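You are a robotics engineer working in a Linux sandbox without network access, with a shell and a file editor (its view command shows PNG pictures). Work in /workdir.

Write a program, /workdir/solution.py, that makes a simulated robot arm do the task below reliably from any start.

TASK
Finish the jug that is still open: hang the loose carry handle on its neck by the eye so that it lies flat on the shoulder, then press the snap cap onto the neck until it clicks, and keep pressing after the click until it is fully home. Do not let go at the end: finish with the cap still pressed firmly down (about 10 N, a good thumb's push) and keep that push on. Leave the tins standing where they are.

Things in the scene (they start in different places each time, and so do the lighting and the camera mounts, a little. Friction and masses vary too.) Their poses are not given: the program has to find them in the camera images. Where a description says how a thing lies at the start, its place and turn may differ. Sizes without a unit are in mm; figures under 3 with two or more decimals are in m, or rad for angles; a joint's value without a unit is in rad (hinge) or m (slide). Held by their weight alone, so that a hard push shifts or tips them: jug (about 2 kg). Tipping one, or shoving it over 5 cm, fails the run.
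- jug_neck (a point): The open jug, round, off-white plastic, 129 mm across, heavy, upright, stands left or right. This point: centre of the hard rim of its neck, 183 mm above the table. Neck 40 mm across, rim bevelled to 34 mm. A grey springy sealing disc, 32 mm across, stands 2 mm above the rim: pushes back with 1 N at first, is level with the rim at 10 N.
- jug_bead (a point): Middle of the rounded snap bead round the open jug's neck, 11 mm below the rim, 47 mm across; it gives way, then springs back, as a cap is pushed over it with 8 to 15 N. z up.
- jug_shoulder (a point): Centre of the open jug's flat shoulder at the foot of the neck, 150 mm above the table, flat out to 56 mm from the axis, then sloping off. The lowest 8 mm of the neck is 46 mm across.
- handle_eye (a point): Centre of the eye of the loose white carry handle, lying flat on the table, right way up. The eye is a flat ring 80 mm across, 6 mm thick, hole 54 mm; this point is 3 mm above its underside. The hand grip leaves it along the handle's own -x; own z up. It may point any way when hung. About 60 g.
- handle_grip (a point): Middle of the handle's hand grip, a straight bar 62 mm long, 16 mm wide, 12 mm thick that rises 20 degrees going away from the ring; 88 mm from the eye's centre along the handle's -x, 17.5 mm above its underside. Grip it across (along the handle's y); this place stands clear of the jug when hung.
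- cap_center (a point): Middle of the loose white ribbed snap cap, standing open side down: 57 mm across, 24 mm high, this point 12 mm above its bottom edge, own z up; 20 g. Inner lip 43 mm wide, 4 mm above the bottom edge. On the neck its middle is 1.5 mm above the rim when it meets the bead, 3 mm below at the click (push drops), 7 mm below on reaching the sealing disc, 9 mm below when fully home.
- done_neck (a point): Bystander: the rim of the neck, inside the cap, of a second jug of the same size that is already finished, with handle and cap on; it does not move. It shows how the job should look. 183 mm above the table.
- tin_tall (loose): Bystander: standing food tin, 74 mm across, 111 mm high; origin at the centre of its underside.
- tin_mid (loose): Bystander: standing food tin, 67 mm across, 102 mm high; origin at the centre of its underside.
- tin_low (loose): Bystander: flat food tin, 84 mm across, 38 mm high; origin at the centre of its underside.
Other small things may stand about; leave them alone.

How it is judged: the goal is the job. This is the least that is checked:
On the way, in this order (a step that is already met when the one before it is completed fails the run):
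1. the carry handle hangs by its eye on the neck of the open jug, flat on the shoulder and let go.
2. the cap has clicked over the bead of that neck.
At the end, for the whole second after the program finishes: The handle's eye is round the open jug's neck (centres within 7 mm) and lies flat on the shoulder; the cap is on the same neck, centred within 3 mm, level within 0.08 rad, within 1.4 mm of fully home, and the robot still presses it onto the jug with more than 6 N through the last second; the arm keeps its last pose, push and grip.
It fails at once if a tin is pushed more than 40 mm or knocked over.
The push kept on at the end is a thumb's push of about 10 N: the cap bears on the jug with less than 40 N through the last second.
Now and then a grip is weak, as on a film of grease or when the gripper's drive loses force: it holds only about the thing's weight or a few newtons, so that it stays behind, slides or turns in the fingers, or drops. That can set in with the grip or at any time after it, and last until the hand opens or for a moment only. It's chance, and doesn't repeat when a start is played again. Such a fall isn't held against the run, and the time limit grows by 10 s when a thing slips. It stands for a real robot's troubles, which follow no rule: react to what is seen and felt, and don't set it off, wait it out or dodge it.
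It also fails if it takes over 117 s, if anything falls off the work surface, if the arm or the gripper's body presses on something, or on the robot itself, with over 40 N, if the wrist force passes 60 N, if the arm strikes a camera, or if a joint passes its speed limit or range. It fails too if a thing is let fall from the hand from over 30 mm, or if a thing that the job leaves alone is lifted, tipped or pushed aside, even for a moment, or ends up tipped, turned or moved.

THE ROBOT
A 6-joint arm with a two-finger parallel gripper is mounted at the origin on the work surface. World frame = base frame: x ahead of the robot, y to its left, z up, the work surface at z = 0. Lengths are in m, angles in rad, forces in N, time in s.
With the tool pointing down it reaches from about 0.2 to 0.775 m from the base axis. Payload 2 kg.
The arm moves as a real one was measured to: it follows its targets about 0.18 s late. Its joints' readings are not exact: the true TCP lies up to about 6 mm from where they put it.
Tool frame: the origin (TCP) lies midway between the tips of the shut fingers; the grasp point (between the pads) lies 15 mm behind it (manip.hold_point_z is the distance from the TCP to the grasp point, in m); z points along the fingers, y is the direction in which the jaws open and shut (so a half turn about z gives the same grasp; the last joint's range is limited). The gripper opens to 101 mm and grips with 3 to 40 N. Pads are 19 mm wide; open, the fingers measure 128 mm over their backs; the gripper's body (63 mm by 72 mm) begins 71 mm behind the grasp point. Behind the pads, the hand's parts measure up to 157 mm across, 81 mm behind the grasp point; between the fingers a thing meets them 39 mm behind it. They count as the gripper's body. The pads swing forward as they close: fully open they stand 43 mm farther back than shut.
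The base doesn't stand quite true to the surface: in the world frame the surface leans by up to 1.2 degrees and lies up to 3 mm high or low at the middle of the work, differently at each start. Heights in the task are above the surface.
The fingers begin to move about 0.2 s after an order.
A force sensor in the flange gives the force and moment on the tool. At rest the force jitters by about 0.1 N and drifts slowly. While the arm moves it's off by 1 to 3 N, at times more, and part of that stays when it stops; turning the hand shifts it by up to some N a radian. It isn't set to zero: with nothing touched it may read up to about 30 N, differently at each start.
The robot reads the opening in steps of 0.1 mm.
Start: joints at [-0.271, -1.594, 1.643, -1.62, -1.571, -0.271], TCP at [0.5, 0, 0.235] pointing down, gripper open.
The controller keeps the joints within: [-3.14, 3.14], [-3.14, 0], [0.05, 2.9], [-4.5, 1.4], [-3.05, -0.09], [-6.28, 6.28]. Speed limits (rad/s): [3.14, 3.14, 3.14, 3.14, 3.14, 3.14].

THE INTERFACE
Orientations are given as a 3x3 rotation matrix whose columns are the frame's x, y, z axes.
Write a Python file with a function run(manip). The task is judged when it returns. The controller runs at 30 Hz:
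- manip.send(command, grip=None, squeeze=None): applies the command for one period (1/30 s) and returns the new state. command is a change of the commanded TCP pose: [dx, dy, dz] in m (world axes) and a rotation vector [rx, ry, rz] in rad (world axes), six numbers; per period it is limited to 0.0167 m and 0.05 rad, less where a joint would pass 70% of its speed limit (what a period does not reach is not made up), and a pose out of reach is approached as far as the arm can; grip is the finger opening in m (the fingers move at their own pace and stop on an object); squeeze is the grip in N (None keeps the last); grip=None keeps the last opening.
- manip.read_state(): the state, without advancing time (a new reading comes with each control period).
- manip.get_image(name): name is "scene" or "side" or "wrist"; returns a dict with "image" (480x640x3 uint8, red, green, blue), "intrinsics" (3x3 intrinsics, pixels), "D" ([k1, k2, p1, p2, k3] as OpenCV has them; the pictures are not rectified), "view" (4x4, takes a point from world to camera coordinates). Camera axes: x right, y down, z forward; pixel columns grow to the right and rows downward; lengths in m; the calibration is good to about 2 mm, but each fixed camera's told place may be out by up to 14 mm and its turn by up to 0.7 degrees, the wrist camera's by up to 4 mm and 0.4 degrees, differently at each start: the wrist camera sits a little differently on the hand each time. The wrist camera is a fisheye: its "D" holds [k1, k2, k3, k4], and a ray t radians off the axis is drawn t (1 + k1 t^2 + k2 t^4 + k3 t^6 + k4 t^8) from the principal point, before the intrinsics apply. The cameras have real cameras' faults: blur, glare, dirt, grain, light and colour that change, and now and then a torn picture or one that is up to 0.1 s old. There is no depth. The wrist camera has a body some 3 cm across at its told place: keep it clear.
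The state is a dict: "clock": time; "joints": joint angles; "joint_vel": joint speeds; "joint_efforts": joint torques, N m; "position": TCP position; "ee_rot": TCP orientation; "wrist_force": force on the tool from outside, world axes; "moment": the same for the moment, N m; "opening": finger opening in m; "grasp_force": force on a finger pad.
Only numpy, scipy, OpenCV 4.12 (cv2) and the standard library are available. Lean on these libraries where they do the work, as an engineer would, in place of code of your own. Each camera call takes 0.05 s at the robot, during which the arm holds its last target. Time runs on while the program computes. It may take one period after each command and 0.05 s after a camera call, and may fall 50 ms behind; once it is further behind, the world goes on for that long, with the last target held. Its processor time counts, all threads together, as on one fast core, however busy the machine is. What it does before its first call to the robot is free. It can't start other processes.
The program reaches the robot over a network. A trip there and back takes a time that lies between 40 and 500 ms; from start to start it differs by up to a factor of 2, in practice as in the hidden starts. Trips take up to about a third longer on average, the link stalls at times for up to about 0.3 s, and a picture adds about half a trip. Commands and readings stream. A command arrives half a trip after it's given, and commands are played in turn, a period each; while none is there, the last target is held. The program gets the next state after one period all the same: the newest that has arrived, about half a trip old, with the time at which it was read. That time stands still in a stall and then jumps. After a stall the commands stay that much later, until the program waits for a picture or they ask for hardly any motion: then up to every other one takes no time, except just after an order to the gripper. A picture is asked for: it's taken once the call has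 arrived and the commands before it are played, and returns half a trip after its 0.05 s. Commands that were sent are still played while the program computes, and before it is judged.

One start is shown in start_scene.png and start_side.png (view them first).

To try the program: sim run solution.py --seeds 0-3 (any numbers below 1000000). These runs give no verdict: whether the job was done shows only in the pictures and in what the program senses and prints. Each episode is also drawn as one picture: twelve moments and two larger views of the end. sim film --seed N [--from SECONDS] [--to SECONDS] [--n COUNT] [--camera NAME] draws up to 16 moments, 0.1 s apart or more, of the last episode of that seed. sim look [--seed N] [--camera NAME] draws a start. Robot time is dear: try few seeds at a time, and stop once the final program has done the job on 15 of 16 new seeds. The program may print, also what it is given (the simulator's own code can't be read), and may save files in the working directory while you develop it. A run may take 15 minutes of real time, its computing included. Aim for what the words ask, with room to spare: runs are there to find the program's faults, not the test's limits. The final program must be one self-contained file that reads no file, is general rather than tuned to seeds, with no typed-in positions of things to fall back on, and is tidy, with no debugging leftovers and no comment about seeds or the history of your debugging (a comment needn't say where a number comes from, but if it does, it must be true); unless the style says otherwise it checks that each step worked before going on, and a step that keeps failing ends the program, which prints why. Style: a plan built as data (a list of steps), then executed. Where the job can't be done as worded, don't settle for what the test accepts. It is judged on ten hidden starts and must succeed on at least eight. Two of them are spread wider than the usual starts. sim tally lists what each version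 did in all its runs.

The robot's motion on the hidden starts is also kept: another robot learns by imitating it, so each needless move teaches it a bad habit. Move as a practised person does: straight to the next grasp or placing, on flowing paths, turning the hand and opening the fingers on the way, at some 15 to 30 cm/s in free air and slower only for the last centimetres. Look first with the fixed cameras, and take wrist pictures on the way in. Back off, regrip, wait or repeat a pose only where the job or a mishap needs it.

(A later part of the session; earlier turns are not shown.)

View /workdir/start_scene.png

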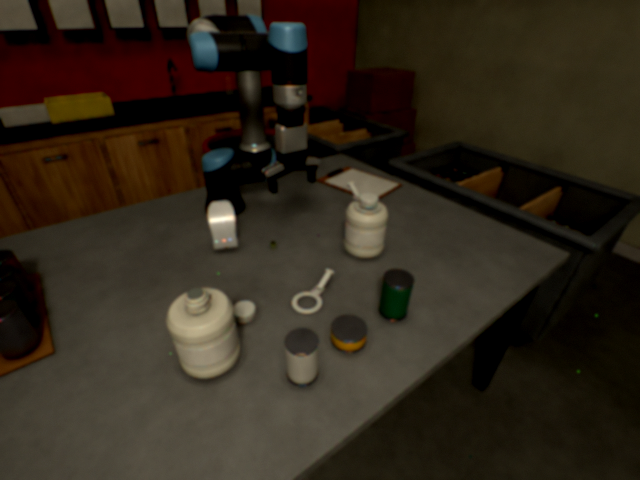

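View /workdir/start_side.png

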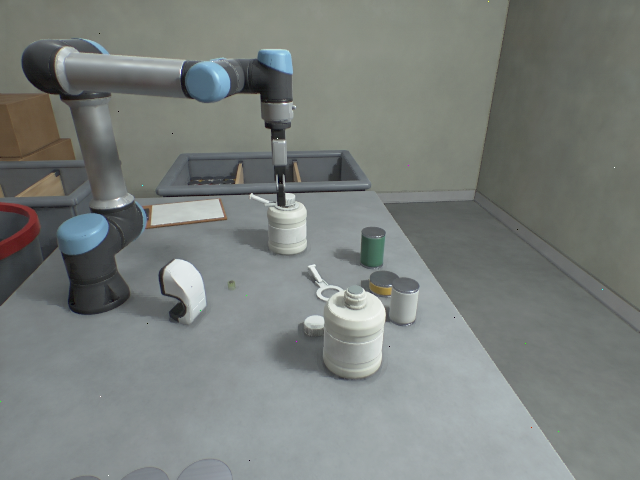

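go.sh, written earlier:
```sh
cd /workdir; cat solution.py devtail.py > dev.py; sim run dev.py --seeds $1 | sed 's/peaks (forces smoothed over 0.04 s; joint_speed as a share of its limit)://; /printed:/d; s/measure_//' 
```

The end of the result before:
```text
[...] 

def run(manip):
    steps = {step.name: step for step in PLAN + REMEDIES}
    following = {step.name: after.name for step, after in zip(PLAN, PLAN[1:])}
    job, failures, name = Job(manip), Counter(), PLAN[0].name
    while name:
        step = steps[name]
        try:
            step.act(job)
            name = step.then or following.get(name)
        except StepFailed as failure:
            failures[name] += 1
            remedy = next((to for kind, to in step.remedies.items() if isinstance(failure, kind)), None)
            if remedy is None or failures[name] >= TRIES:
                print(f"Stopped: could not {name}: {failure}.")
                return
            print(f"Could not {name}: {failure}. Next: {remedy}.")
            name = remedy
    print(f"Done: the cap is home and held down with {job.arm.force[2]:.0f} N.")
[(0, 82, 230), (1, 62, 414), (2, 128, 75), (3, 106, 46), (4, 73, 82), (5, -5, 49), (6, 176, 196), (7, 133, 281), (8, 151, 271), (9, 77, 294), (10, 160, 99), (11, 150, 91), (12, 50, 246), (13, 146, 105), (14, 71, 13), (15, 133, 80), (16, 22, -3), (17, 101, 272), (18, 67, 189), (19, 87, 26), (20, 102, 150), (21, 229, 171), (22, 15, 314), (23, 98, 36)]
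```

```bash
cd /workdir && cat solution.py
```

```bash
cd /workdir && cat t13.py; cat go.sh; cat devtail.py; sim tally | tail -30
```

```text
"""Hang the carry handle on the open jug, then press the snap cap home and keep pushing.

Things are found by matching their outlines to edges in the pictures: roughly in all
three cameras at the start, then finely with the wrist camera on the way in. The job
itself is PLAN, a list of steps that run() executes. Units are m, rad, N and s.
A thing's "place" is the point on its axis level with its underside.
"""
from collections import Counter, namedtuple
from contextlib import suppress
from functools import cached_property
from itertools import product

import cv2
import numpy as np
from scipy.spatial.transform import Rotation

cv2.setNumThreads(1)

DT = 1 / 30
UP = np.array([0.0, 0.0, 1.0])
QUARTER = np.pi / 2

JUG_RADIUS, SHOULDER_Z, RIM_Z, DISC_Z = 0.0645, 0.150, 0.183, 0.185
CAP_WIDTH, CAP_HEIGHT, CAP_HOME_Z = 0.057, 0.024, 0.162
GRIP_WIDTH, GRIP_TO_EYE = 0.016, 0.088
GRIP = np.array([-GRIP_TO_EYE, 0.0, 0.0175])  # the middle of the hand grip, in the handle's axes
STANDING_TIN, LOW_TIN = (0.0352, 0.1065), (0.042, 0.038)  # radius, height; one size fits both standing tins

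HANDLE_OPENING, CAP_OPENING = 0.042, 0.074
NEAR_REACH, FAR_REACH = 0.35, 0.72  # where the arm works comfortably
MAX_YAW = 4.4        # keeps the last joint inside its range
SUPPORT = 0.45       # the share of an outline that must fit for a thing to count as seen
HUNG_SCORE = 0.18    # the edge score from which a handle counts as seen on the shoulder
TIP_GAP = 0.007      # fingertips above the underside of a gripped thing
EYE_IN_HAND = np.array([GRIP_TO_EYE, 0.0, -TIP_GAP])
SQUEEZE, FIRM_GRIP = 40.0, 31.0  # the grip ordered, and the least that counts as firm
SEATING_PUSH = 17.0  # more than the stiffest bead takes
FINAL_PUSH = 12.0    # the sealing disc takes 10 N when the cap is home


class StepFailed(Exception):
    """A step's check did not pass; the message says why."""


class BadGrip(StepFailed):
    """The thing is not held as it should be."""


class Dropped(BadGrip):
    """The thing is not in the fingers."""


class Jammed(StepFailed):
    """The cap has met the neck off centre."""


class NeckUnseen(StepFailed):
    """The wrist picture does not show the open neck."""


def rot_z(angle):
    return Rotation.from_rotvec([0, 0, angle]).as_matrix()


def rot_y(angle):
    return Rotation.from_rotvec([0, angle, 0]).as_matrix()


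def wrap(angle):
    return (angle + np.pi) % (2 * np.pi) - np.pi


def bearing(vector):
    return np.arctan2(vector[..., 1], vector[..., 0])


def flat_norm(vector):
    return np.hypot(vector[..., 0], vector[..., 1])


def dot(a, b):
    return np.einsum("...i,...i", a, b)


# ---------------------------------------------------------------- outlines
# An outline is an array of rows (point, tangent) that runs anticlockwise round its
# brighter side. Outlines of round things are drawn for a camera on their +x side.

def arc(radius, z, count, start=0.0, stop=2 * np.pi, sign=1):
    a = start + (stop - start) * (np.arange(count) + 0.5) / count
    c, s, zero = np.cos(a), np.sin(a), np.zeros(count)
    return np.c_[radius * c, radius * s, zero + z, -s * sign, c * sign, zero]


def line(a, b, count):
    a, b = np.array(a, float), np.array(b, float)
    t = (np.arange(count)[:, None] + 0.5) / count
    return np.c_[a + t * (b - a), np.tile((b - a) / np.linalg.norm(b - a), (count, 1))]


def mirrored(outline):
    return np.r_[outline, outline * (1, -1, 1, -1, 1, -1)]


def flanks(radius, z0, z1, count):
    return mirrored(line((0, radius, z0), (0, radius, z1), count))


def cylinder(radius, z0, z1, count, flank_count):
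    return np.r_[arc(radius, z1, count, QUARTER, 3 * QUARTER), arc(radius, z0, count, -QUARTER, QUARTER),
                 flanks(radius, z0, z1, flank_count)]


def tin_outline(radius, height):
    return np.r_[cylinder(radius, 0.001, height, 8, round(height / 0.016)), arc(radius, height, 6, -QUARTER, QUARTER)]


def setback(opening):
    """How far the fingertips stand behind the TCP; they swing on links of about 55 mm."""
    return 0.055 * (0.998 - np.sqrt(1 - min(0.0606 + opening / 0.110, 0.98) ** 2))


def finger_outline(opening):
    inner, outer, tip = opening / 2, opening / 2 + 0.0136, -setback(opening)
    return mirrored(np.r_[line((0.0095, outer, tip - 0.002), (0.0095, outer, tip - 0.026), 14),
                          line((0.0095, inner + 0.006, tip), (0.0095, outer - 0.001, tip), 14),
                          line((-0.008, inner, tip), (0.008, inner, tip), 14),
                          line((-0.0095, inner, tip - 0.018), (-0.0095, inner, tip - 0.002), 8)])


RING = np.r_[arc(0.0398, 0.005, 22, -2.7, 2.7), arc(0.027, 0.005, 18, sign=-1)]
STEM = np.r_[mirrored(line((-0.040, 0.0135, 0.005), (-0.064, 0.0135, 0.005), 3)),
             mirrored(line((-0.072, 0.008, 0.0167), (-0.110, 0.008, 0.0305), 6)),
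             line((-0.120, 0.011, 0.031), (-0.120, -0.011, 0.031), 3)]
HANDLE = np.r_[RING, STEM]
JUG = np.r_[arc(0.062, 0.004, 16, -QUARTER, QUARTER), flanks(0.0635, 0.015, 0.135, 10),
            mirrored(arc(0.057, 0.149, 4, QUARTER, QUARTER + 0.9))]
JUG_GIRTH = arc(JUG_RADIUS, 0.132, 24)
DISC = arc(0.0161, DISC_Z, 48, sign=-1)
CAP = cylinder(0.028, 0.001, 0.023, 12, 1)
CAP_TOP = arc(0.0275, CAP_HEIGHT, 60)
CAP_ON_JUG = cylinder(0.028, 0.163, 0.185, 12, 2)
YAWS = np.radians(np.arange(-180, 180, 3.0))


def placed(outline, places, yaws):
    """Points and tangents of the outline at each of the places, turned by each of the yaws."""
    c, s = np.cos(yaws)[..., None], np.sin(yaws)[..., None]

    def turned(v):
        x, y = c * v[:, 0] - s * v[:, 1], s * v[:, 0] + c * v[:, 1]
        return np.stack([x, y, np.broadcast_to(v[:, 2], x.shape)], -1)

    return turned(outline[:, :3]) + places[..., None, :], turned(outline[:, 3:])


# ---------------------------------------------------------------- pictures

Fit = namedtuple("Fit", "place turn support")

# The wrist camera squeezes its highlights into the few levels below 177; this spreads them again.
LEVELS = np.minimum(np.arange(256), 178)
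HIGHLIGHT_STRETCH = np.float32(LEVELS - 35 * np.log(1 - LEVELS / 181))


def sample(field, pixels):
    flat = pixels.reshape(-1, pixels.shape[-2], 2).astype(np.float32)
    return cv2.remap(field, flat, None, cv2.INTER_LINEAR).reshape(pixels.shape[:-1] + field.shape[2:])


def agreement(edges, normals, signed):
    along = edges[..., 0] * normals[..., 0] + edges[..., 1] * normals[..., 1]
    if not signed:
        return along
    across = edges[..., 0] * normals[..., 1] - edges[..., 1] * normals[..., 0]
    return np.maximum(along, 0) ** 2 - 0.5 * across ** 2


class View:
    """One picture with its camera model. `signed` matching wants an outline's inside brighter."""

    def __init__(self, name, shot, mount):
        self.name, self.shot = name, shot
        self.K, self.D = np.asarray(shot["intrinsics"], float), np.asarray(shot["D"], float)
        pose = np.linalg.inv(shot["view"]) @ mount
        self.R, self.eye = pose[:3, :3], pose[:3, 3]
        image = shot["image"]
        clean = cv2.medianBlur(image, 3)
        if name == "side":
            clean = np.where(cv2.absdiff(clean, image).max(2, keepdims=True) > 40, clean, image)
        self.colour = cv2.GaussianBlur(clean.astype(np.float32), (0, 0), 0.8 if name == "side" else 1.2)
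        self.grey = cv2.cvtColor(self.colour, cv2.COLOR_RGB2GRAY)
        if name == "wrist":
            stretched = cv2.cvtColor(cv2.LUT(clean, HIGHLIGHT_STRETCH), cv2.COLOR_RGB2GRAY)
            self.grey = cv2.GaussianBlur(stretched, (0, 0), 1.2)
        self.free = np.ones(self.grey.shape, np.uint8)

    @staticmethod
    def _gradient(image):
        """The gradient, and a gain that scales its power to 1 on crisp edges and 0 on soft shading."""
        gx, gy = (cv2.Sobel(image, cv2.CV_32F, i, 1 - i, scale=0.125).reshape(image.shape) for i in (1, 0))
        sx, sy = (cv2.GaussianBlur(g, (0, 0), 3.0).reshape(image.shape) for g in (gx, gy))
        power = dot(gx, gx) + dot(gy, gy)
        crisp = np.maximum(power - 1.2 * (dot(sx, sx) + dot(sy, sy)), 0)
        noise = max(0.1, 5 * float(np.median(power[200:400:3, 100:540:3])))
        return gx, gy, crisp / (crisp + noise + 0.3 * cv2.GaussianBlur(power, (0, 0), 2.5)) / (power + 1e-6)

    @cached_property
    def bright_edges(self):
        gx, gy, gain = self._gradient(self.grey[..., None])
        return np.dstack([gx, gy]) * np.sqrt(gain)[..., None]

    @cached_property
    def colour_edges(self):
        """Edge directions at twice their angle, which makes them blind to the edge's sign."""
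        opponents = np.float32([[0.3, 0.59, 0.11], [0.7, 0.7, -1.4], [1, -1, 0]])
        gx, gy, gain = self._gradient(cv2.transform(self.colour, opponents))
        return np.dstack([dot(gx - gy, gx + gy) * gain, 2 * dot(gx, gy) * gain])

    def project(self, points):
        c = (points - self.eye) @ self.R
        x, y, z = c[..., 0], c[..., 1], np.maximum(c[..., 2], 1e-3)
        r = np.hypot(x, y) + 1e-12
        if self.name == "wrist":
            t, k = np.arctan2(r, z), self.D[:4]
        else:
            t, k = np.minimum(r / z, 2.0), self.D[[0, 1, 4]]
        s = t * np.polyval([*k[::-1], 1.0], t * t) / r
        return np.stack([self.K[0, 0] * x * s + self.K[0, 2], self.K[1, 1] * y * s + self.K[1, 2]], -1)

    def trace(self, points, tangents):
        """Pixels of an outline and its normals there, which point to the brighter side."""
        pixels = self.project(points)
        d = self.project(points + 1e-4 * tangents) - pixels
        d /= flat_norm(d)[..., None] + 1e-12
        return pixels, np.stack([d[..., 1], -d[..., 0]], -1)

    def facing(self, outline, places):
        return placed(outline, places, bearing(self.eye - places))

    def blank(self, place, radius, z0, z1):
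        """Leave the picture of an upright cylinder out of further matching."""
        pixels = self.project(np.r_[arc(radius, z0, 16), arc(radius, z1, 16)][:, :3] + place)
        cv2.fillConvexPoly(self.free, cv2.convexHull(pixels.round().astype(np.int32)), 0)

    def _edges_for(self, normals, signed):
        x, y = normals[..., 0], normals[..., 1]
        if not signed:
            normals = np.stack([x * x - y * y, 2 * x * y], -1)
        edges = self.bright_edges if signed else self.colour_edges
        return edges * self.free[..., None], normals.astype(np.float32)

    def scores(self, points, tangents, signed=True, bloom=0.0):
        """How well each posed outline lies on edges, from about 0 to 1."""
        pixels, normals = self.trace(points, tangents)
        edges, wanted = self._edges_for(normals, signed)
        return agreement(sample(edges, pixels - bloom * normals), wanted, signed).mean(-1)

    def score_map(self, outline, signed):
        """Scores over the whole TABLE grid; the projection is interpolated from a coarser grid."""
        nodes = TABLE.reshape(len(TABLE) // 8, 8, -1, 8, 3).mean((1, 3))
        pixels, normals = self.trace(*self.facing(outline, nodes))
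        edges, wanted = self._edges_for(normals, signed)
        pixels, size, total = pixels.astype(np.float32), TABLE.shape[1::-1], 0
        for i in range(len(outline)):
            seen = cv2.remap(edges, cv2.resize(pixels[:, :, i], size), None, cv2.INTER_LINEAR)
            total += agreement(seen, cv2.resize(wanted[:, :, i], size), signed)
        return np.maximum(total / len(outline), 0)

    def best_near(self, outline, place, reach, step, signed=True, heights=(0.0,)):
        """Best place and score within reach; other heights are tried along the line of sight."""
        d = np.arange(-reach, reach + 1e-9, step)
        level = place + np.stack(np.meshgrid(d, d, [0.0]), -1).reshape(-1, 3)
        sight = self.eye - level - outline[:, 2].mean() * UP
        places = np.concatenate([level + h * sight / sight[:, 2:] for h in heights])
        scores = self.scores(*self.facing(outline, places), signed)
        return places[np.argmax(scores)], float(scores.max())

    def stem_scores(self, eye, signed=True):
        """Score of the handle's stem for each of YAWS."""
        return np.maximum(self.scores(*placed(STEM, np.tile(eye, (len(YAWS), 1)), YAWS), signed), 0)

    def fit(self, outline, place, turn, spread, reaches=(5, 3, 2), bloom=(0.7, 0.4)):
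        """Fit an outline's pose to sub-pixel edges.

        `spread` is the prior's standard deviation for the shift and the turn, in the outline's
        own axes, and `bloom` the prior for how many pixels bright areas spill over dark ones.
        The fit's `support` is the share of the outline that ends up on an edge.
        """
        scale = np.r_[spread, bloom[1]]

        def pose(x):
            shift, twist = np.split((x * scale)[:6], 2)
            return place + turn @ shift, turn @ Rotation.from_rotvec(twist).as_matrix()

        def traced(x):
            origin, r = pose(x)
            pixels, normals = self.trace(outline[:, :3] @ r.T + origin, outline[:, 3:] @ r.T)
            return pixels - (bloom[0] + bloom[1] * x[6]) * normals, normals

        x = np.zeros(7)
        for reach in reaches:
            pixels, normals = traced(x)
            offset, strength = self._nearest_edges(pixels, normals, reach)
            found = strength > 0
            if found.sum() < 8:
                return Fit(place, turn, 0.0)
            jacobian = np.stack([dot(traced(x + 0.01 * e)[0] - pixels, normals) / 0.01 for e in np.eye(7)], 1)[found]
            goal = offset[found] + jacobian @ x
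            weight = contrast = np.sqrt(np.minimum(strength[found] / np.median(strength[found]), 1)) / 0.7
            for _ in range(6):
                x = np.linalg.lstsq(np.r_[jacobian * weight[:, None], np.eye(7)], np.r_[goal * weight, np.zeros(7)])[0]
                weight = contrast / (1 + ((jacobian @ x - goal) / (0.4 * reach)) ** 2)
        return Fit(*pose(x), np.sum(np.abs(jacobian @ x - goal) < 0.9) / len(outline))

    def _nearest_edges(self, pixels, normals, reach):
        """Offset along each normal to the steepest rise in brightness, and that rise (0 if none)."""
        steps = np.arange(-reach - 1, reach + 1.01, 0.5)
        rungs = pixels[:, None] + steps[:, None] * normals[:, None]
        profile = sample(self.grey, rungs)
        slope = profile[:, 2:] - profile[:, :-2]
        best = 1 + np.argmax(slope[:, 1:-1], 1)
        before, top, after = (slope[np.arange(len(pixels)), best + i] for i in (-1, 0, 1))
        found = (sample(self.free, rungs) > 0).all(1) & (top > 0.6) & (top >= before) & (top >= after)
        return steps[best + 1] + 0.25 * (before - after) / np.minimum(before - 2 * top + after, -1e-6), top * found

    def burnt_out(self, points):
        """Whether the picture is at its white level at these points, so that edges may not show."""
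        return np.median(sample(self.grey, self.project(points))) > HIGHLIGHT_STRETCH[171]


def wrist_mount(view, state):
    """The wrist camera's true pose in its told frame, from where it sees the open fingers."""
< truncated lines 334-850 >
...it(0.2)
        self.release(opening)

    # -- the handle

    def handle_grasp(self, grip):
        """The pose that grips the handle at the point `grip`, with its eye under the wrist camera."""
        yaw = self.arm.yaw + wrap(self.handle_yaw - self.arm.yaw)
        yaw -= 2 * np.pi * np.sign(yaw) * (abs(yaw) > MAX_YAW + 0.3)
        return np.r_[grip + (TIP_GAP - GRIP[2]) * UP, yaw]

    def pick_handle(self):
        """Look from above the hand grip, then go down and grip it across."""
        arm = self.arm
        arm.fingers(HANDLE_OPENING)
        self.go(self.handle_grasp(self.eye + rot_z(self.handle_yaw) @ GRIP + 0.085 * UP))
        _, fit = self.sight(lambda view: measure_handle(view, self.eye, 0.039))
        if fit.support < SUPPORT:
            raise StepFailed("the handle does not show where it was expected")
        self.eye, self.handle_yaw = fit.place, bearing(fit.turn[:, 0])
        if self.table_spot is None:
            self.table_spot = fit.place
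        grip = fit.place + fit.turn @ GRIP
        grip[2] = max(grip[2], self.on_table(grip)[2] + GRIP[2] - 0.003)
        self.go(self.handle_grasp(grip), drop=0.035, watch=self.watch_force, slow_zone=0.008, slow_speed=0.05)
        self.close_on(GRIP_WIDTH, np.array([GRIP_TO_EYE, 0, self.eye[2] - arm.pose[2]]))
        if fit.turn[2, 2] < np.cos(0.15):
            shift = self.way_clear(np.array([self.eye, grip]))
            self.eye, self.picked_at = self.on_table(self.eye + shift), self.picked_at + np.r_[shift, 0]
            raise BadGrip("it was leaning on something and is held askew")

    def carry_handle(self):
        """Bring the eye up beside the neck, turned so that the hung handle leaves room to pick up the cap."""
        cap_yaws, options = np.radians(np.arange(0, 360, 30.0)), []
        for yaw in self.yaws():
            cost = self.effort(self.over_jug(SHOULDER_Z, yaw)[:3], yaw) / 2
            cost += self.crowding(CAP_OPENING, np.tile(self.cap, (len(cap_yaws), 1)), cap_yaws, yaw).min()
            for side in (-0.08, 0.08):
                pose = self.over_jug(DISC_Z + 0.03, yaw, (0.012, side, 0))
                tried = sum(flat_norm(pose - poor) < 0.06 for poor in self.poor_lookouts)
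                options.append((cost + self.effort(pose[:3], yaw) + tried, pose))
        self.go(min(options, key=lambda option: option[0])[1], HELD_HANDLE, watch=self.watch_grip)

    def sight_eye_and_neck(self):
        """Measure both in one picture, so that the camera's errors cancel."""
        arm = self.arm
        view, neck = self.sight(lambda view: measure_jug(view, self.jug, 0.045, False))
        self.watch_grip()
        hand, fit = rot_z(arm.yaw), measure_held_handle(view, arm.tcp, arm.yaw)
        ring = arm.tcp + (arc(0.034, 0.005, 20)[:, :3] + self.held) @ hand.T
        if fit.support > 0.33:  # the far side of the ring is out of the picture
            self.held, self.held_tilt = (fit.place - arm.tcp) @ hand, abs(fit.turn[2, 0])
            if self.held_tilt > 0.28:
                raise BadGrip("the handle has turned in the fingers")
        elif self.eye_doubts < 2 and not view.burnt_out(ring):
            self.eye_doubts += 1  # if it never shows, the light is at fault and touch has to decide
            raise BadGrip("the handle's eye is not where the hand should hold it")
        if neck.support < 0.6 and measure_cap(view, self.jug + CAP_HOME_Z * UP, 0.04).support > neck.support + 0.3:
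            self.jug, self.done_jug = self.done_jug, self.jug
            raise NeckUnseen("this is the finished jug")
        if neck.support < SUPPORT:
            self.poor_lookouts.append(arm.pose.copy())
            raise NeckUnseen("the open neck does not show in the wrist picture")
        self.jug = neck.place

    def lower_handle(self):
        """Thread the eye over the neck and go down until the shoulder is felt."""
        arm, self.shoulder_felt = self.arm, False
        lean = 0.05 * self.held_tilt * (self.held_tilt > 0.12)  # a tilted handle touches with its edge first
        seat = self.over_jug(SHOULDER_Z + lean, arm.yaw)
        top = seat + (0, 0, DISC_Z - SHOULDER_Z + 0.008, 0)

        def watch():
            self.rise = max(top[2] + 0.01 - arm.pose[2], 0)
            self.watch_grip()
            if np.linalg.norm(arm.force) > 8 and arm.tcp[2] > seat[2] + 0.012:
                raise StepFailed("the eye has caught on the neck")

        arm.follow(np.r_[curve(arm.pose, top, 0.0, 0.025), [seat - (0, 0, 0.001, 0)]], watch, 0.045, 0.06)
        for _ in range(round(2.5 / DT)):
            watch()
            arrived = arm.tcp[2] < seat[2] + 0.004
            if arm.force[2] > (2.5 if arrived else 6.0):
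                self.shoulder_felt = True
                break
            arm.push_down(18.0, seat[2] - 0.008 if arrived else arm.pose[2], rising=False)
        if not self.shoulder_felt and hung_handle(arm.look(), self.jug)[1] < HUNG_SCORE:
            raise BadGrip("the handle is neither felt nor seen on the shoulder")
        if self.shoulder_felt and arm.weakest_grip > FIRM_GRIP and not lean and abs(self.held[2] + TIP_GAP) < 0.003:
            self.jug = self.jug + (arm.tcp[2] + 0.001 - seat[2]) * UP  # touch tells the height better than sight
            self.jug_height_known = True

    def let_handle_go(self):
        """Open the fingers; a handle that was not felt on the shoulder has to be seen there."""
        arm = self.arm
        arm.send(arm.pose + (0, 0, 0.001, 0))
        self.release(HANDLE_OPENING)
        if arm.state["grasp_force"] > 3:
            raise StepFailed("the fingers have not opened")
        view = arm.picture("wrist") if self.shoulder_felt else arm.look()
        neck = measure_jug(view, self.jug, 0.006, self.jug_height_known)
        if neck.support >= SUPPORT:
            self.jug = neck.place
        yaw, score = hung_handle(view, self.jug)
        if score < HUNG_SCORE and not self.shoulder_felt:
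            raise StepFailed("the handle does not lie on the shoulder")
        self.hung_yaw = arm.yaw if self.shoulder_felt else yaw

    def put_handle_back(self):
        self.put_back(HANDLE_OPENING, HELD_HANDLE, GRIP_TO_EYE)

    def search_handle(self):
        for views in self.search_views(HANDLE_OPENING):
            fit = measure_handle(views[0], find_handle(views, self.open_table())[0], 0.033)
            if fit.support > 0.5:
                self.eye, self.handle_yaw = fit.place, bearing(fit.turn[:, 0])
                return
        raise StepFailed("it does not lie right way up anywhere in view")

    # -- the cap

    def pick_cap(self):
        """Look from behind the cap, with the camera nearly over it, then slide the fingers round it."""
        arm, yaws = self.arm, self.yaws()
        self.cap = self.on_table(self.cap)
        sink = (TIP_GAP - setback(CAP_WIDTH)) * UP
        lookouts = self.cap + 0.085 * UP - 0.04 * np.c_[np.cos(yaws), np.sin(yaws), 0 * yaws]
        cost = self.effort(lookouts, yaws) + self.crowding(CAP_OPENING, lookouts, yaws)
        best = np.argmin(cost + 2 * self.crowding(CAP_OPENING, np.tile(self.cap + sink, (len(yaws), 1)), yaws))
        arm.fingers(CAP_OPENING)
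        self.go(np.r_[lookouts[best], yaws[best]])
        _, fit = self.sight(lambda view: measure_cap(view, self.cap, 0.045))
        if fit.support < SUPPORT:
            raise StepFailed("the cap does not show where it was expected")
        self.cap = fit.place
        self.go(np.r_[self.cap + sink, arm.yaw], drop=0.02, watch=self.watch_force, slow_zone=0.008, slow_speed=0.05)
        self.close_on(CAP_WIDTH, -sink)

    def carry_cap(self):
        """Bring the cap up just short of the neck, where the wrist camera sees both."""
        asides = (-0.05, 0, 0), (-0.042, 0.04, 0), (-0.042, -0.04, 0), (-0.02, 0.06, 0), (-0.02, -0.06, 0)
        poses = np.array([self.over_jug(DISC_Z + 0.025, yaw, aside) for yaw in self.yaws() for aside in asides])
        self.go(poses[np.argmin(self.effort(poses[:, :3], poses[:, 3]))], HELD_CAP, watch=self.watch_grip)

    def sight_cap_and_neck(self):
        """Refine both; where glare hides one of them, its earlier measurement stands."""
        arm = self.arm
        view, neck = self.sight(lambda view: measure_jug(view, self.jug, 0.015, self.jug_height_known))
        self.watch_grip()
        cap = measure_held_cap(view, arm.tcp, arm.yaw, self.held)
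        if neck.support >= SUPPORT:
            self.jug = neck.place
        if cap.support > 0.4:
            self.held = (cap.place - arm.tcp) @ rot_z(arm.yaw)

    def set_cap_on_neck(self):
        """Bring the cap over the neck and down until its bottom edge is round the rim."""
        arm = self.arm
        top, end = self.over_jug(DISC_Z + 0.006, arm.yaw), self.over_jug(RIM_Z - 0.002, arm.yaw)
        arm.follow(np.r_[curve(arm.pose, top, 0.0, 0.02), [end]], self.watch_grip, 0.012, 0.035)

    def push_cap(self, goal):
        """One period of pressing; returns the push felt and how far the cap should be above home."""
        arm, home = self.arm, self.over_jug(CAP_HOME_Z, self.arm.yaw)[2]
        arm.push_down(goal, home - 0.011, rising=arm.force[2] > 5)
        if arm.tcp[2] < home - 0.007 and arm.force[2] < 8:
            raise BadGrip("the fingers slide down the cap")
        return arm.force[2], arm.tcp[2] - home

    def press_cap_home(self):
        """Push through the click, where the push drops, and on, more gently, until the cap stops hard."""
        peak_push, peak_height, clicked, height, stuck = 0.0, 0.0, False, np.inf, 0.0
        for _ in range(round(10 / DT)):
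            near_home = height < 0.003 or (clicked and height < peak_height - 0.005)
            push, height = self.push_cap(SEATING_PUSH + (5 if near_home else 12))
            if push > peak_push and not clicked:
                peak_push, peak_height = push, height
            clicked |= peak_push > 5 and push < peak_push - 5
            if push > SEATING_PUSH and (height < 0.004 or (clicked and height < min(peak_height - 0.006, 0.009))):
                return
            if push > 12 and height > 0.016 and self.arm.weakest_grip > FIRM_GRIP:
                self.rise = 0.025
                raise Jammed("the cap stands on the rim")
            stuck += DT * (push > SEATING_PUSH)
            if stuck > 1.5:
                break
        raise BadGrip("the cap does not go home")

    def keep_pushing(self):
        """Ease off to the final push, trimming the goal until the felt push is steady there."""
        goal, steady = FINAL_PUSH + 1.5, 0.0
        for _ in range(round(6 / DT)):
            lack = FINAL_PUSH - self.push_cap(goal)[0]
            goal += DT * np.clip(lack, -1.0, 2.0)
            secure = self.held_width == 0 or self.arm.state["grasp_force"] > FIRM_GRIP
            steady = steady + DT if secure and -2.5 < lack < 1.2 else 0.0
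            if steady > 0.6:
                return
        raise BadGrip("the push on the cap does not settle")

    def put_fingertips_on_cap(self):
        """Leave the cap on the neck and come down on its top with shut fingers, like a thumb."""
        arm, loose_z = self.arm, CAP_HOME_Z + 0.008
        self.release(CAP_OPENING)
        self.go(np.r_[self.jug + 0.215 * UP, arm.yaw])
        if measure_jug(arm.look(), self.jug, 0.006, True).support > 0.6:
            raise StepFailed("the cap is not on the neck")
        arm.fingers(0.0)
        arm.wait(1.5, lambda: arm.state["opening"] < 0.02)
        self.held, self.held_width = -CAP_HEIGHT * UP, 0.0
        arm.follow(np.array([arm.pose, self.over_jug(loose_z + 0.006, arm.yaw)]))

    def put_cap_back(self):
        self.put_back(CAP_OPENING, HELD_CAP)

    def search_cap(self):
        allowed = self.open_table()
        for views in self.search_views(CAP_OPENING):
            fit = measure_cap(views[0], self.on_table(find_cap(views, allowed)), 0.035)
            if fit.support > 0.6:
                self.cap = fit.place
                return
        raise StepFailed("it does not stand anywhere in view")


# ---------------------------------------------------------------- the plan

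# `remedies` names the step to go to for each kind of failure; the first kind that fits counts.
# `then` names the step that follows a remedy.
Step = namedtuple("Step", "name act remedies then", defaults=[None])

HANDLE_MISHAPS = {Dropped: "search for the handle", BadGrip: "put the handle back"}
CAP_MISHAPS = {Dropped: "search for the cap", BadGrip: "put the cap back"}
PRESS_MISHAPS = {BadGrip: "put the fingertips on the cap"}

PLAN = [
    Step("survey the table", Job.survey, {StepFailed: "survey the table"}),
    Step("pick up the handle", Job.pick_handle, HANDLE_MISHAPS | {StepFailed: "search for the handle"}),
    Step("carry the handle to the jug", Job.carry_handle, HANDLE_MISHAPS),
    Step("sight the eye and the neck", Job.sight_eye_and_neck,
         HANDLE_MISHAPS | {NeckUnseen: "carry the handle to the jug"}),
    Step("lower the handle onto the shoulder", Job.lower_handle,
         HANDLE_MISHAPS | {Dropped: "let go of the handle", StepFailed: "carry the handle to the jug"}),
    Step("let go of the handle", Job.let_handle_go, {StepFailed: "search for the handle"}),
    Step("pick up the cap", Job.pick_cap, CAP_MISHAPS | {StepFailed: "search for the cap"}),
    Step("carry the cap to the jug", Job.carry_cap, CAP_MISHAPS),
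    Step("sight the cap and the neck", Job.sight_cap_and_neck, CAP_MISHAPS),
    Step("set the cap on the neck", Job.set_cap_on_neck, PRESS_MISHAPS),
    Step("press the cap home", Job.press_cap_home, PRESS_MISHAPS | {Jammed: "put the cap back"}),
    Step("keep the push on", Job.keep_pushing, PRESS_MISHAPS),
]
REMEDIES = [
    Step("put the handle back", Job.put_handle_back, {}, "pick up the handle"),
    Step("search for the handle", Job.search_handle, {}, "pick up the handle"),
    Step("put the cap back", Job.put_cap_back, {}, "pick up the cap"),
    Step("search for the cap", Job.search_cap, {}, "pick up the cap"),
    Step("put the fingertips on the cap", Job.put_fingertips_on_cap, {StepFailed: "search for the cap"},
         "press the cap home"),
]
TRIES = 6


def run(manip):
    steps = {step.name: step for step in PLAN + REMEDIES}
    following = {step.name: after.name for step, after in zip(PLAN, PLAN[1:])}
    job, failures, name = Job(manip), Counter(), PLAN[0].name
    while name:
        step = steps[name]
        try:
            step.act(job)
            name = step.then or following.get(name)
        except StepFailed as failure:
            failures[name] += 1
            remedy = next((to for kind, to in step.remedies.items() if isinstance(failure, kind)), None)
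            if remedy is None or failures[name] >= TRIES:
                print(f"Stopped: could not {name}: {failure}.")
                return
            print(f"Could not {name}: {failure}. Next: {remedy}.")
            name = remedy
    print(f"Done: the cap is home and held down with {job.arm.force[2]:.0f} N.")
```

```text
from solution import *
import pickle
class M:
    def __init__(s,d): s.d=d
    def read_state(s): return s.d['state']
    def get_image(s,n): return s.d[n]
o=[]
for s in range(24):
    j=Job(M(pickle.load(open(f'data/st{s}.pkl','rb'))));j.survey()
    p=j.handle_grasp(j.eye+rot_z(j.handle_yaw)@GRIP);g=clearances(hand_spheres(.042),p[None,:3],p[None,3],j.obstacles())[0].min(0)
    o.append((s,round(np.delete(g,4).min()*1e3),round(g[4]*1e3)))
print(o)
cd /workdir; cat solution.py devtail.py > dev.py; sim run dev.py --seeds $1 | sed 's/peaks (forces smoothed over 0.04 s; joint_speed as a share of its limit)://; /printed:/d; s/measure_//' 

import pickle as _pk, inspect as _ins, traceback as _tb
np.set_printoptions(precision=4,suppress=True,linewidth=200)
_LOG=[];_SH=[];_TAG=['']
class _Rec:
    def __init__(s,m): s.m=m;s.arm=None
    def read_state(s): return s.m.read_state()
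    def send(s,c,**k):
        st=s.m.send(c,**k);a=_J[0].arm;_LOG.append(dict(st,cmd=a.pose[:3]+c[:3],yaw=a.pose[3]+c[5],tag=_TAG[0],k=k,f0=a.force_zero));return st
    def get_image(s,n):
        sh=s.m.get_image(n);j=_J[0];a=j.arm
        _SH.append(dict(sh,name=n,tag=_TAG[0],state=s.m.read_state(),cmd=a.pose[:3].copy(),yaw=a.yaw,mount=a.mount,job={k:v for k,v in vars(j).items() if k!='arm'}));return sh
_J=[]
_init=Job.__init__
def _i(s,m): _J.append(s);_init(s,m)
Job.__init__=_i
def _tagged(f):
    if f is None: return None
    def g(job):
        _TAG[0]=f.__name__
        if job.held is not None:_hd[0]=job.held[2]
        if f.__name__[:4] in('pick','put_','sear','pres'):print('%.1f %s'%(job.arm.state['clock'],f.__name__))
        return f(job)
    return g
PLAN=[s._replace(act=_tagged(s.act)) for s in PLAN];REMEDIES=[s._replace(act=_tagged(s.act)) for s in REMEDIES]
_hh=hung_handle
def hung_handle(v,j):
    r=_hh(v,j);print('    #%d hung %.2f dyaw %.2f felt'%(len(_SH)-1,r[1],wrap(r[0]-_J[0].arm.yaw)),_J[0].shoulder_felt,'seat err %.1f'%((_J[0].arm.tcp[2]+_hd[0]-j[2]-.15)*1e3));return r
_hd=[0]
def _shown(f):
    def g(view,*a,**k):
        r=f(view,*a,**k);A=_J[0].arm
        extra=(r.place-A.tcp)@rot_z(A.yaw) if 'held' in f.__name__ else r.place-a[0]
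        print('    #%d'%(len(_SH)-1),f.__name__,r.place,'d',np.round(extra*1e3,1),'pitch %.2f sup %.2f'%(-r.turn[2,0],r.support));return r
    return g
for _n in [n for n in list(globals()) if n.startswith('measure_')]: globals()[_n]=_shown(globals()[_n])
_run=run
def run(manip):
    key=int(abs(manip.read_state()['wrist_force'][0])*1e4);r=_Rec(manip)
    try: _run(r)
    except Exception: print(_tb.format_exc())
    _TAG[0]='after';a=_J[0].arm;j=_J[0];F=[]
    for _ in range(30): a.send(a.pose);F.append(a.force)
    print('  after: Fz %.1f..%.1f lat %.1f'%(np.min(F,0)[2],np.max(F,0)[2],flat_norm(np.array(F)).max()),'tcp-jug',np.round((a.tcp-j.jug)*1e3,1),'held',j.held,'log',key)
    r.get_image('wrist');r.get_image('side')
    _pk.dump((_LOG,_SH),open(f'data/ex_{key}.pkl','wb'))
versions 1-8: 51 runs
version 9, devf.py: 1 runs, on seeds 11; peak wrist force 26 N, highest fall 2 mm, largest shift of a thing to be left alone 0 mm
version 10, devf.py: 2 runs, on seeds 10,14; peak wrist force 26 N, highest fall 104 mm, largest shift of a thing to be left alone 0 mm
version 11, devf.py: 2 runs, on seeds 11,15; peak wrist force 25 N, highest fall 115 mm, largest shift of a thing to be left alone 0 mm
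version 12, devf.py: 1 runs, on seeds 11; peak wrist force 6 N, highest fall 72 mm, largest shift of a thing to be left alone 0 mm
version 13, devf.py: 1 runs, on seeds 19; peak wrist force 25 N, highest fall 0 mm, largest shift of a thing to be left alone 0 mm
version 14, devf.py: 1 runs, on seeds 20; peak wrist force 22 N, highest fall 22 mm, largest shift of a thing to be left alone 0 mm
version 15, devf.py: 1 runs, on seeds 11; peak wrist force 6 N, highest fall 78 mm, largest shift of a thing to be left alone 0 mm
version 16, devf.py: 1 runs, on seeds 14; peak wrist force 26 N, highest fall 12 mm, largest shift of a thing to be left alone 0 mm
version 17, devf.py: 1 runs, on seeds 15; peak wrist force 24 N, highest fall 8 mm, largest shift of a thing to be left alone 0 mm
version 18, devf.py: 1 runs, on seeds 20; peak wrist force 26 N, highest fall 25 mm, largest shift of a thing to be left alone 0 mm
version 19, devf.py: 1 runs, on seeds 23; peak wrist force 24 N, highest fall 0 mm, largest shift of a thing to be left alone 0 mm
version 20, devf.py: 1 runs, on seeds 11; peak wrist force 25 N, highest fall 71 mm, largest shift of a thing to be left alone 0 mm
The program as it stands hasn't run.
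```

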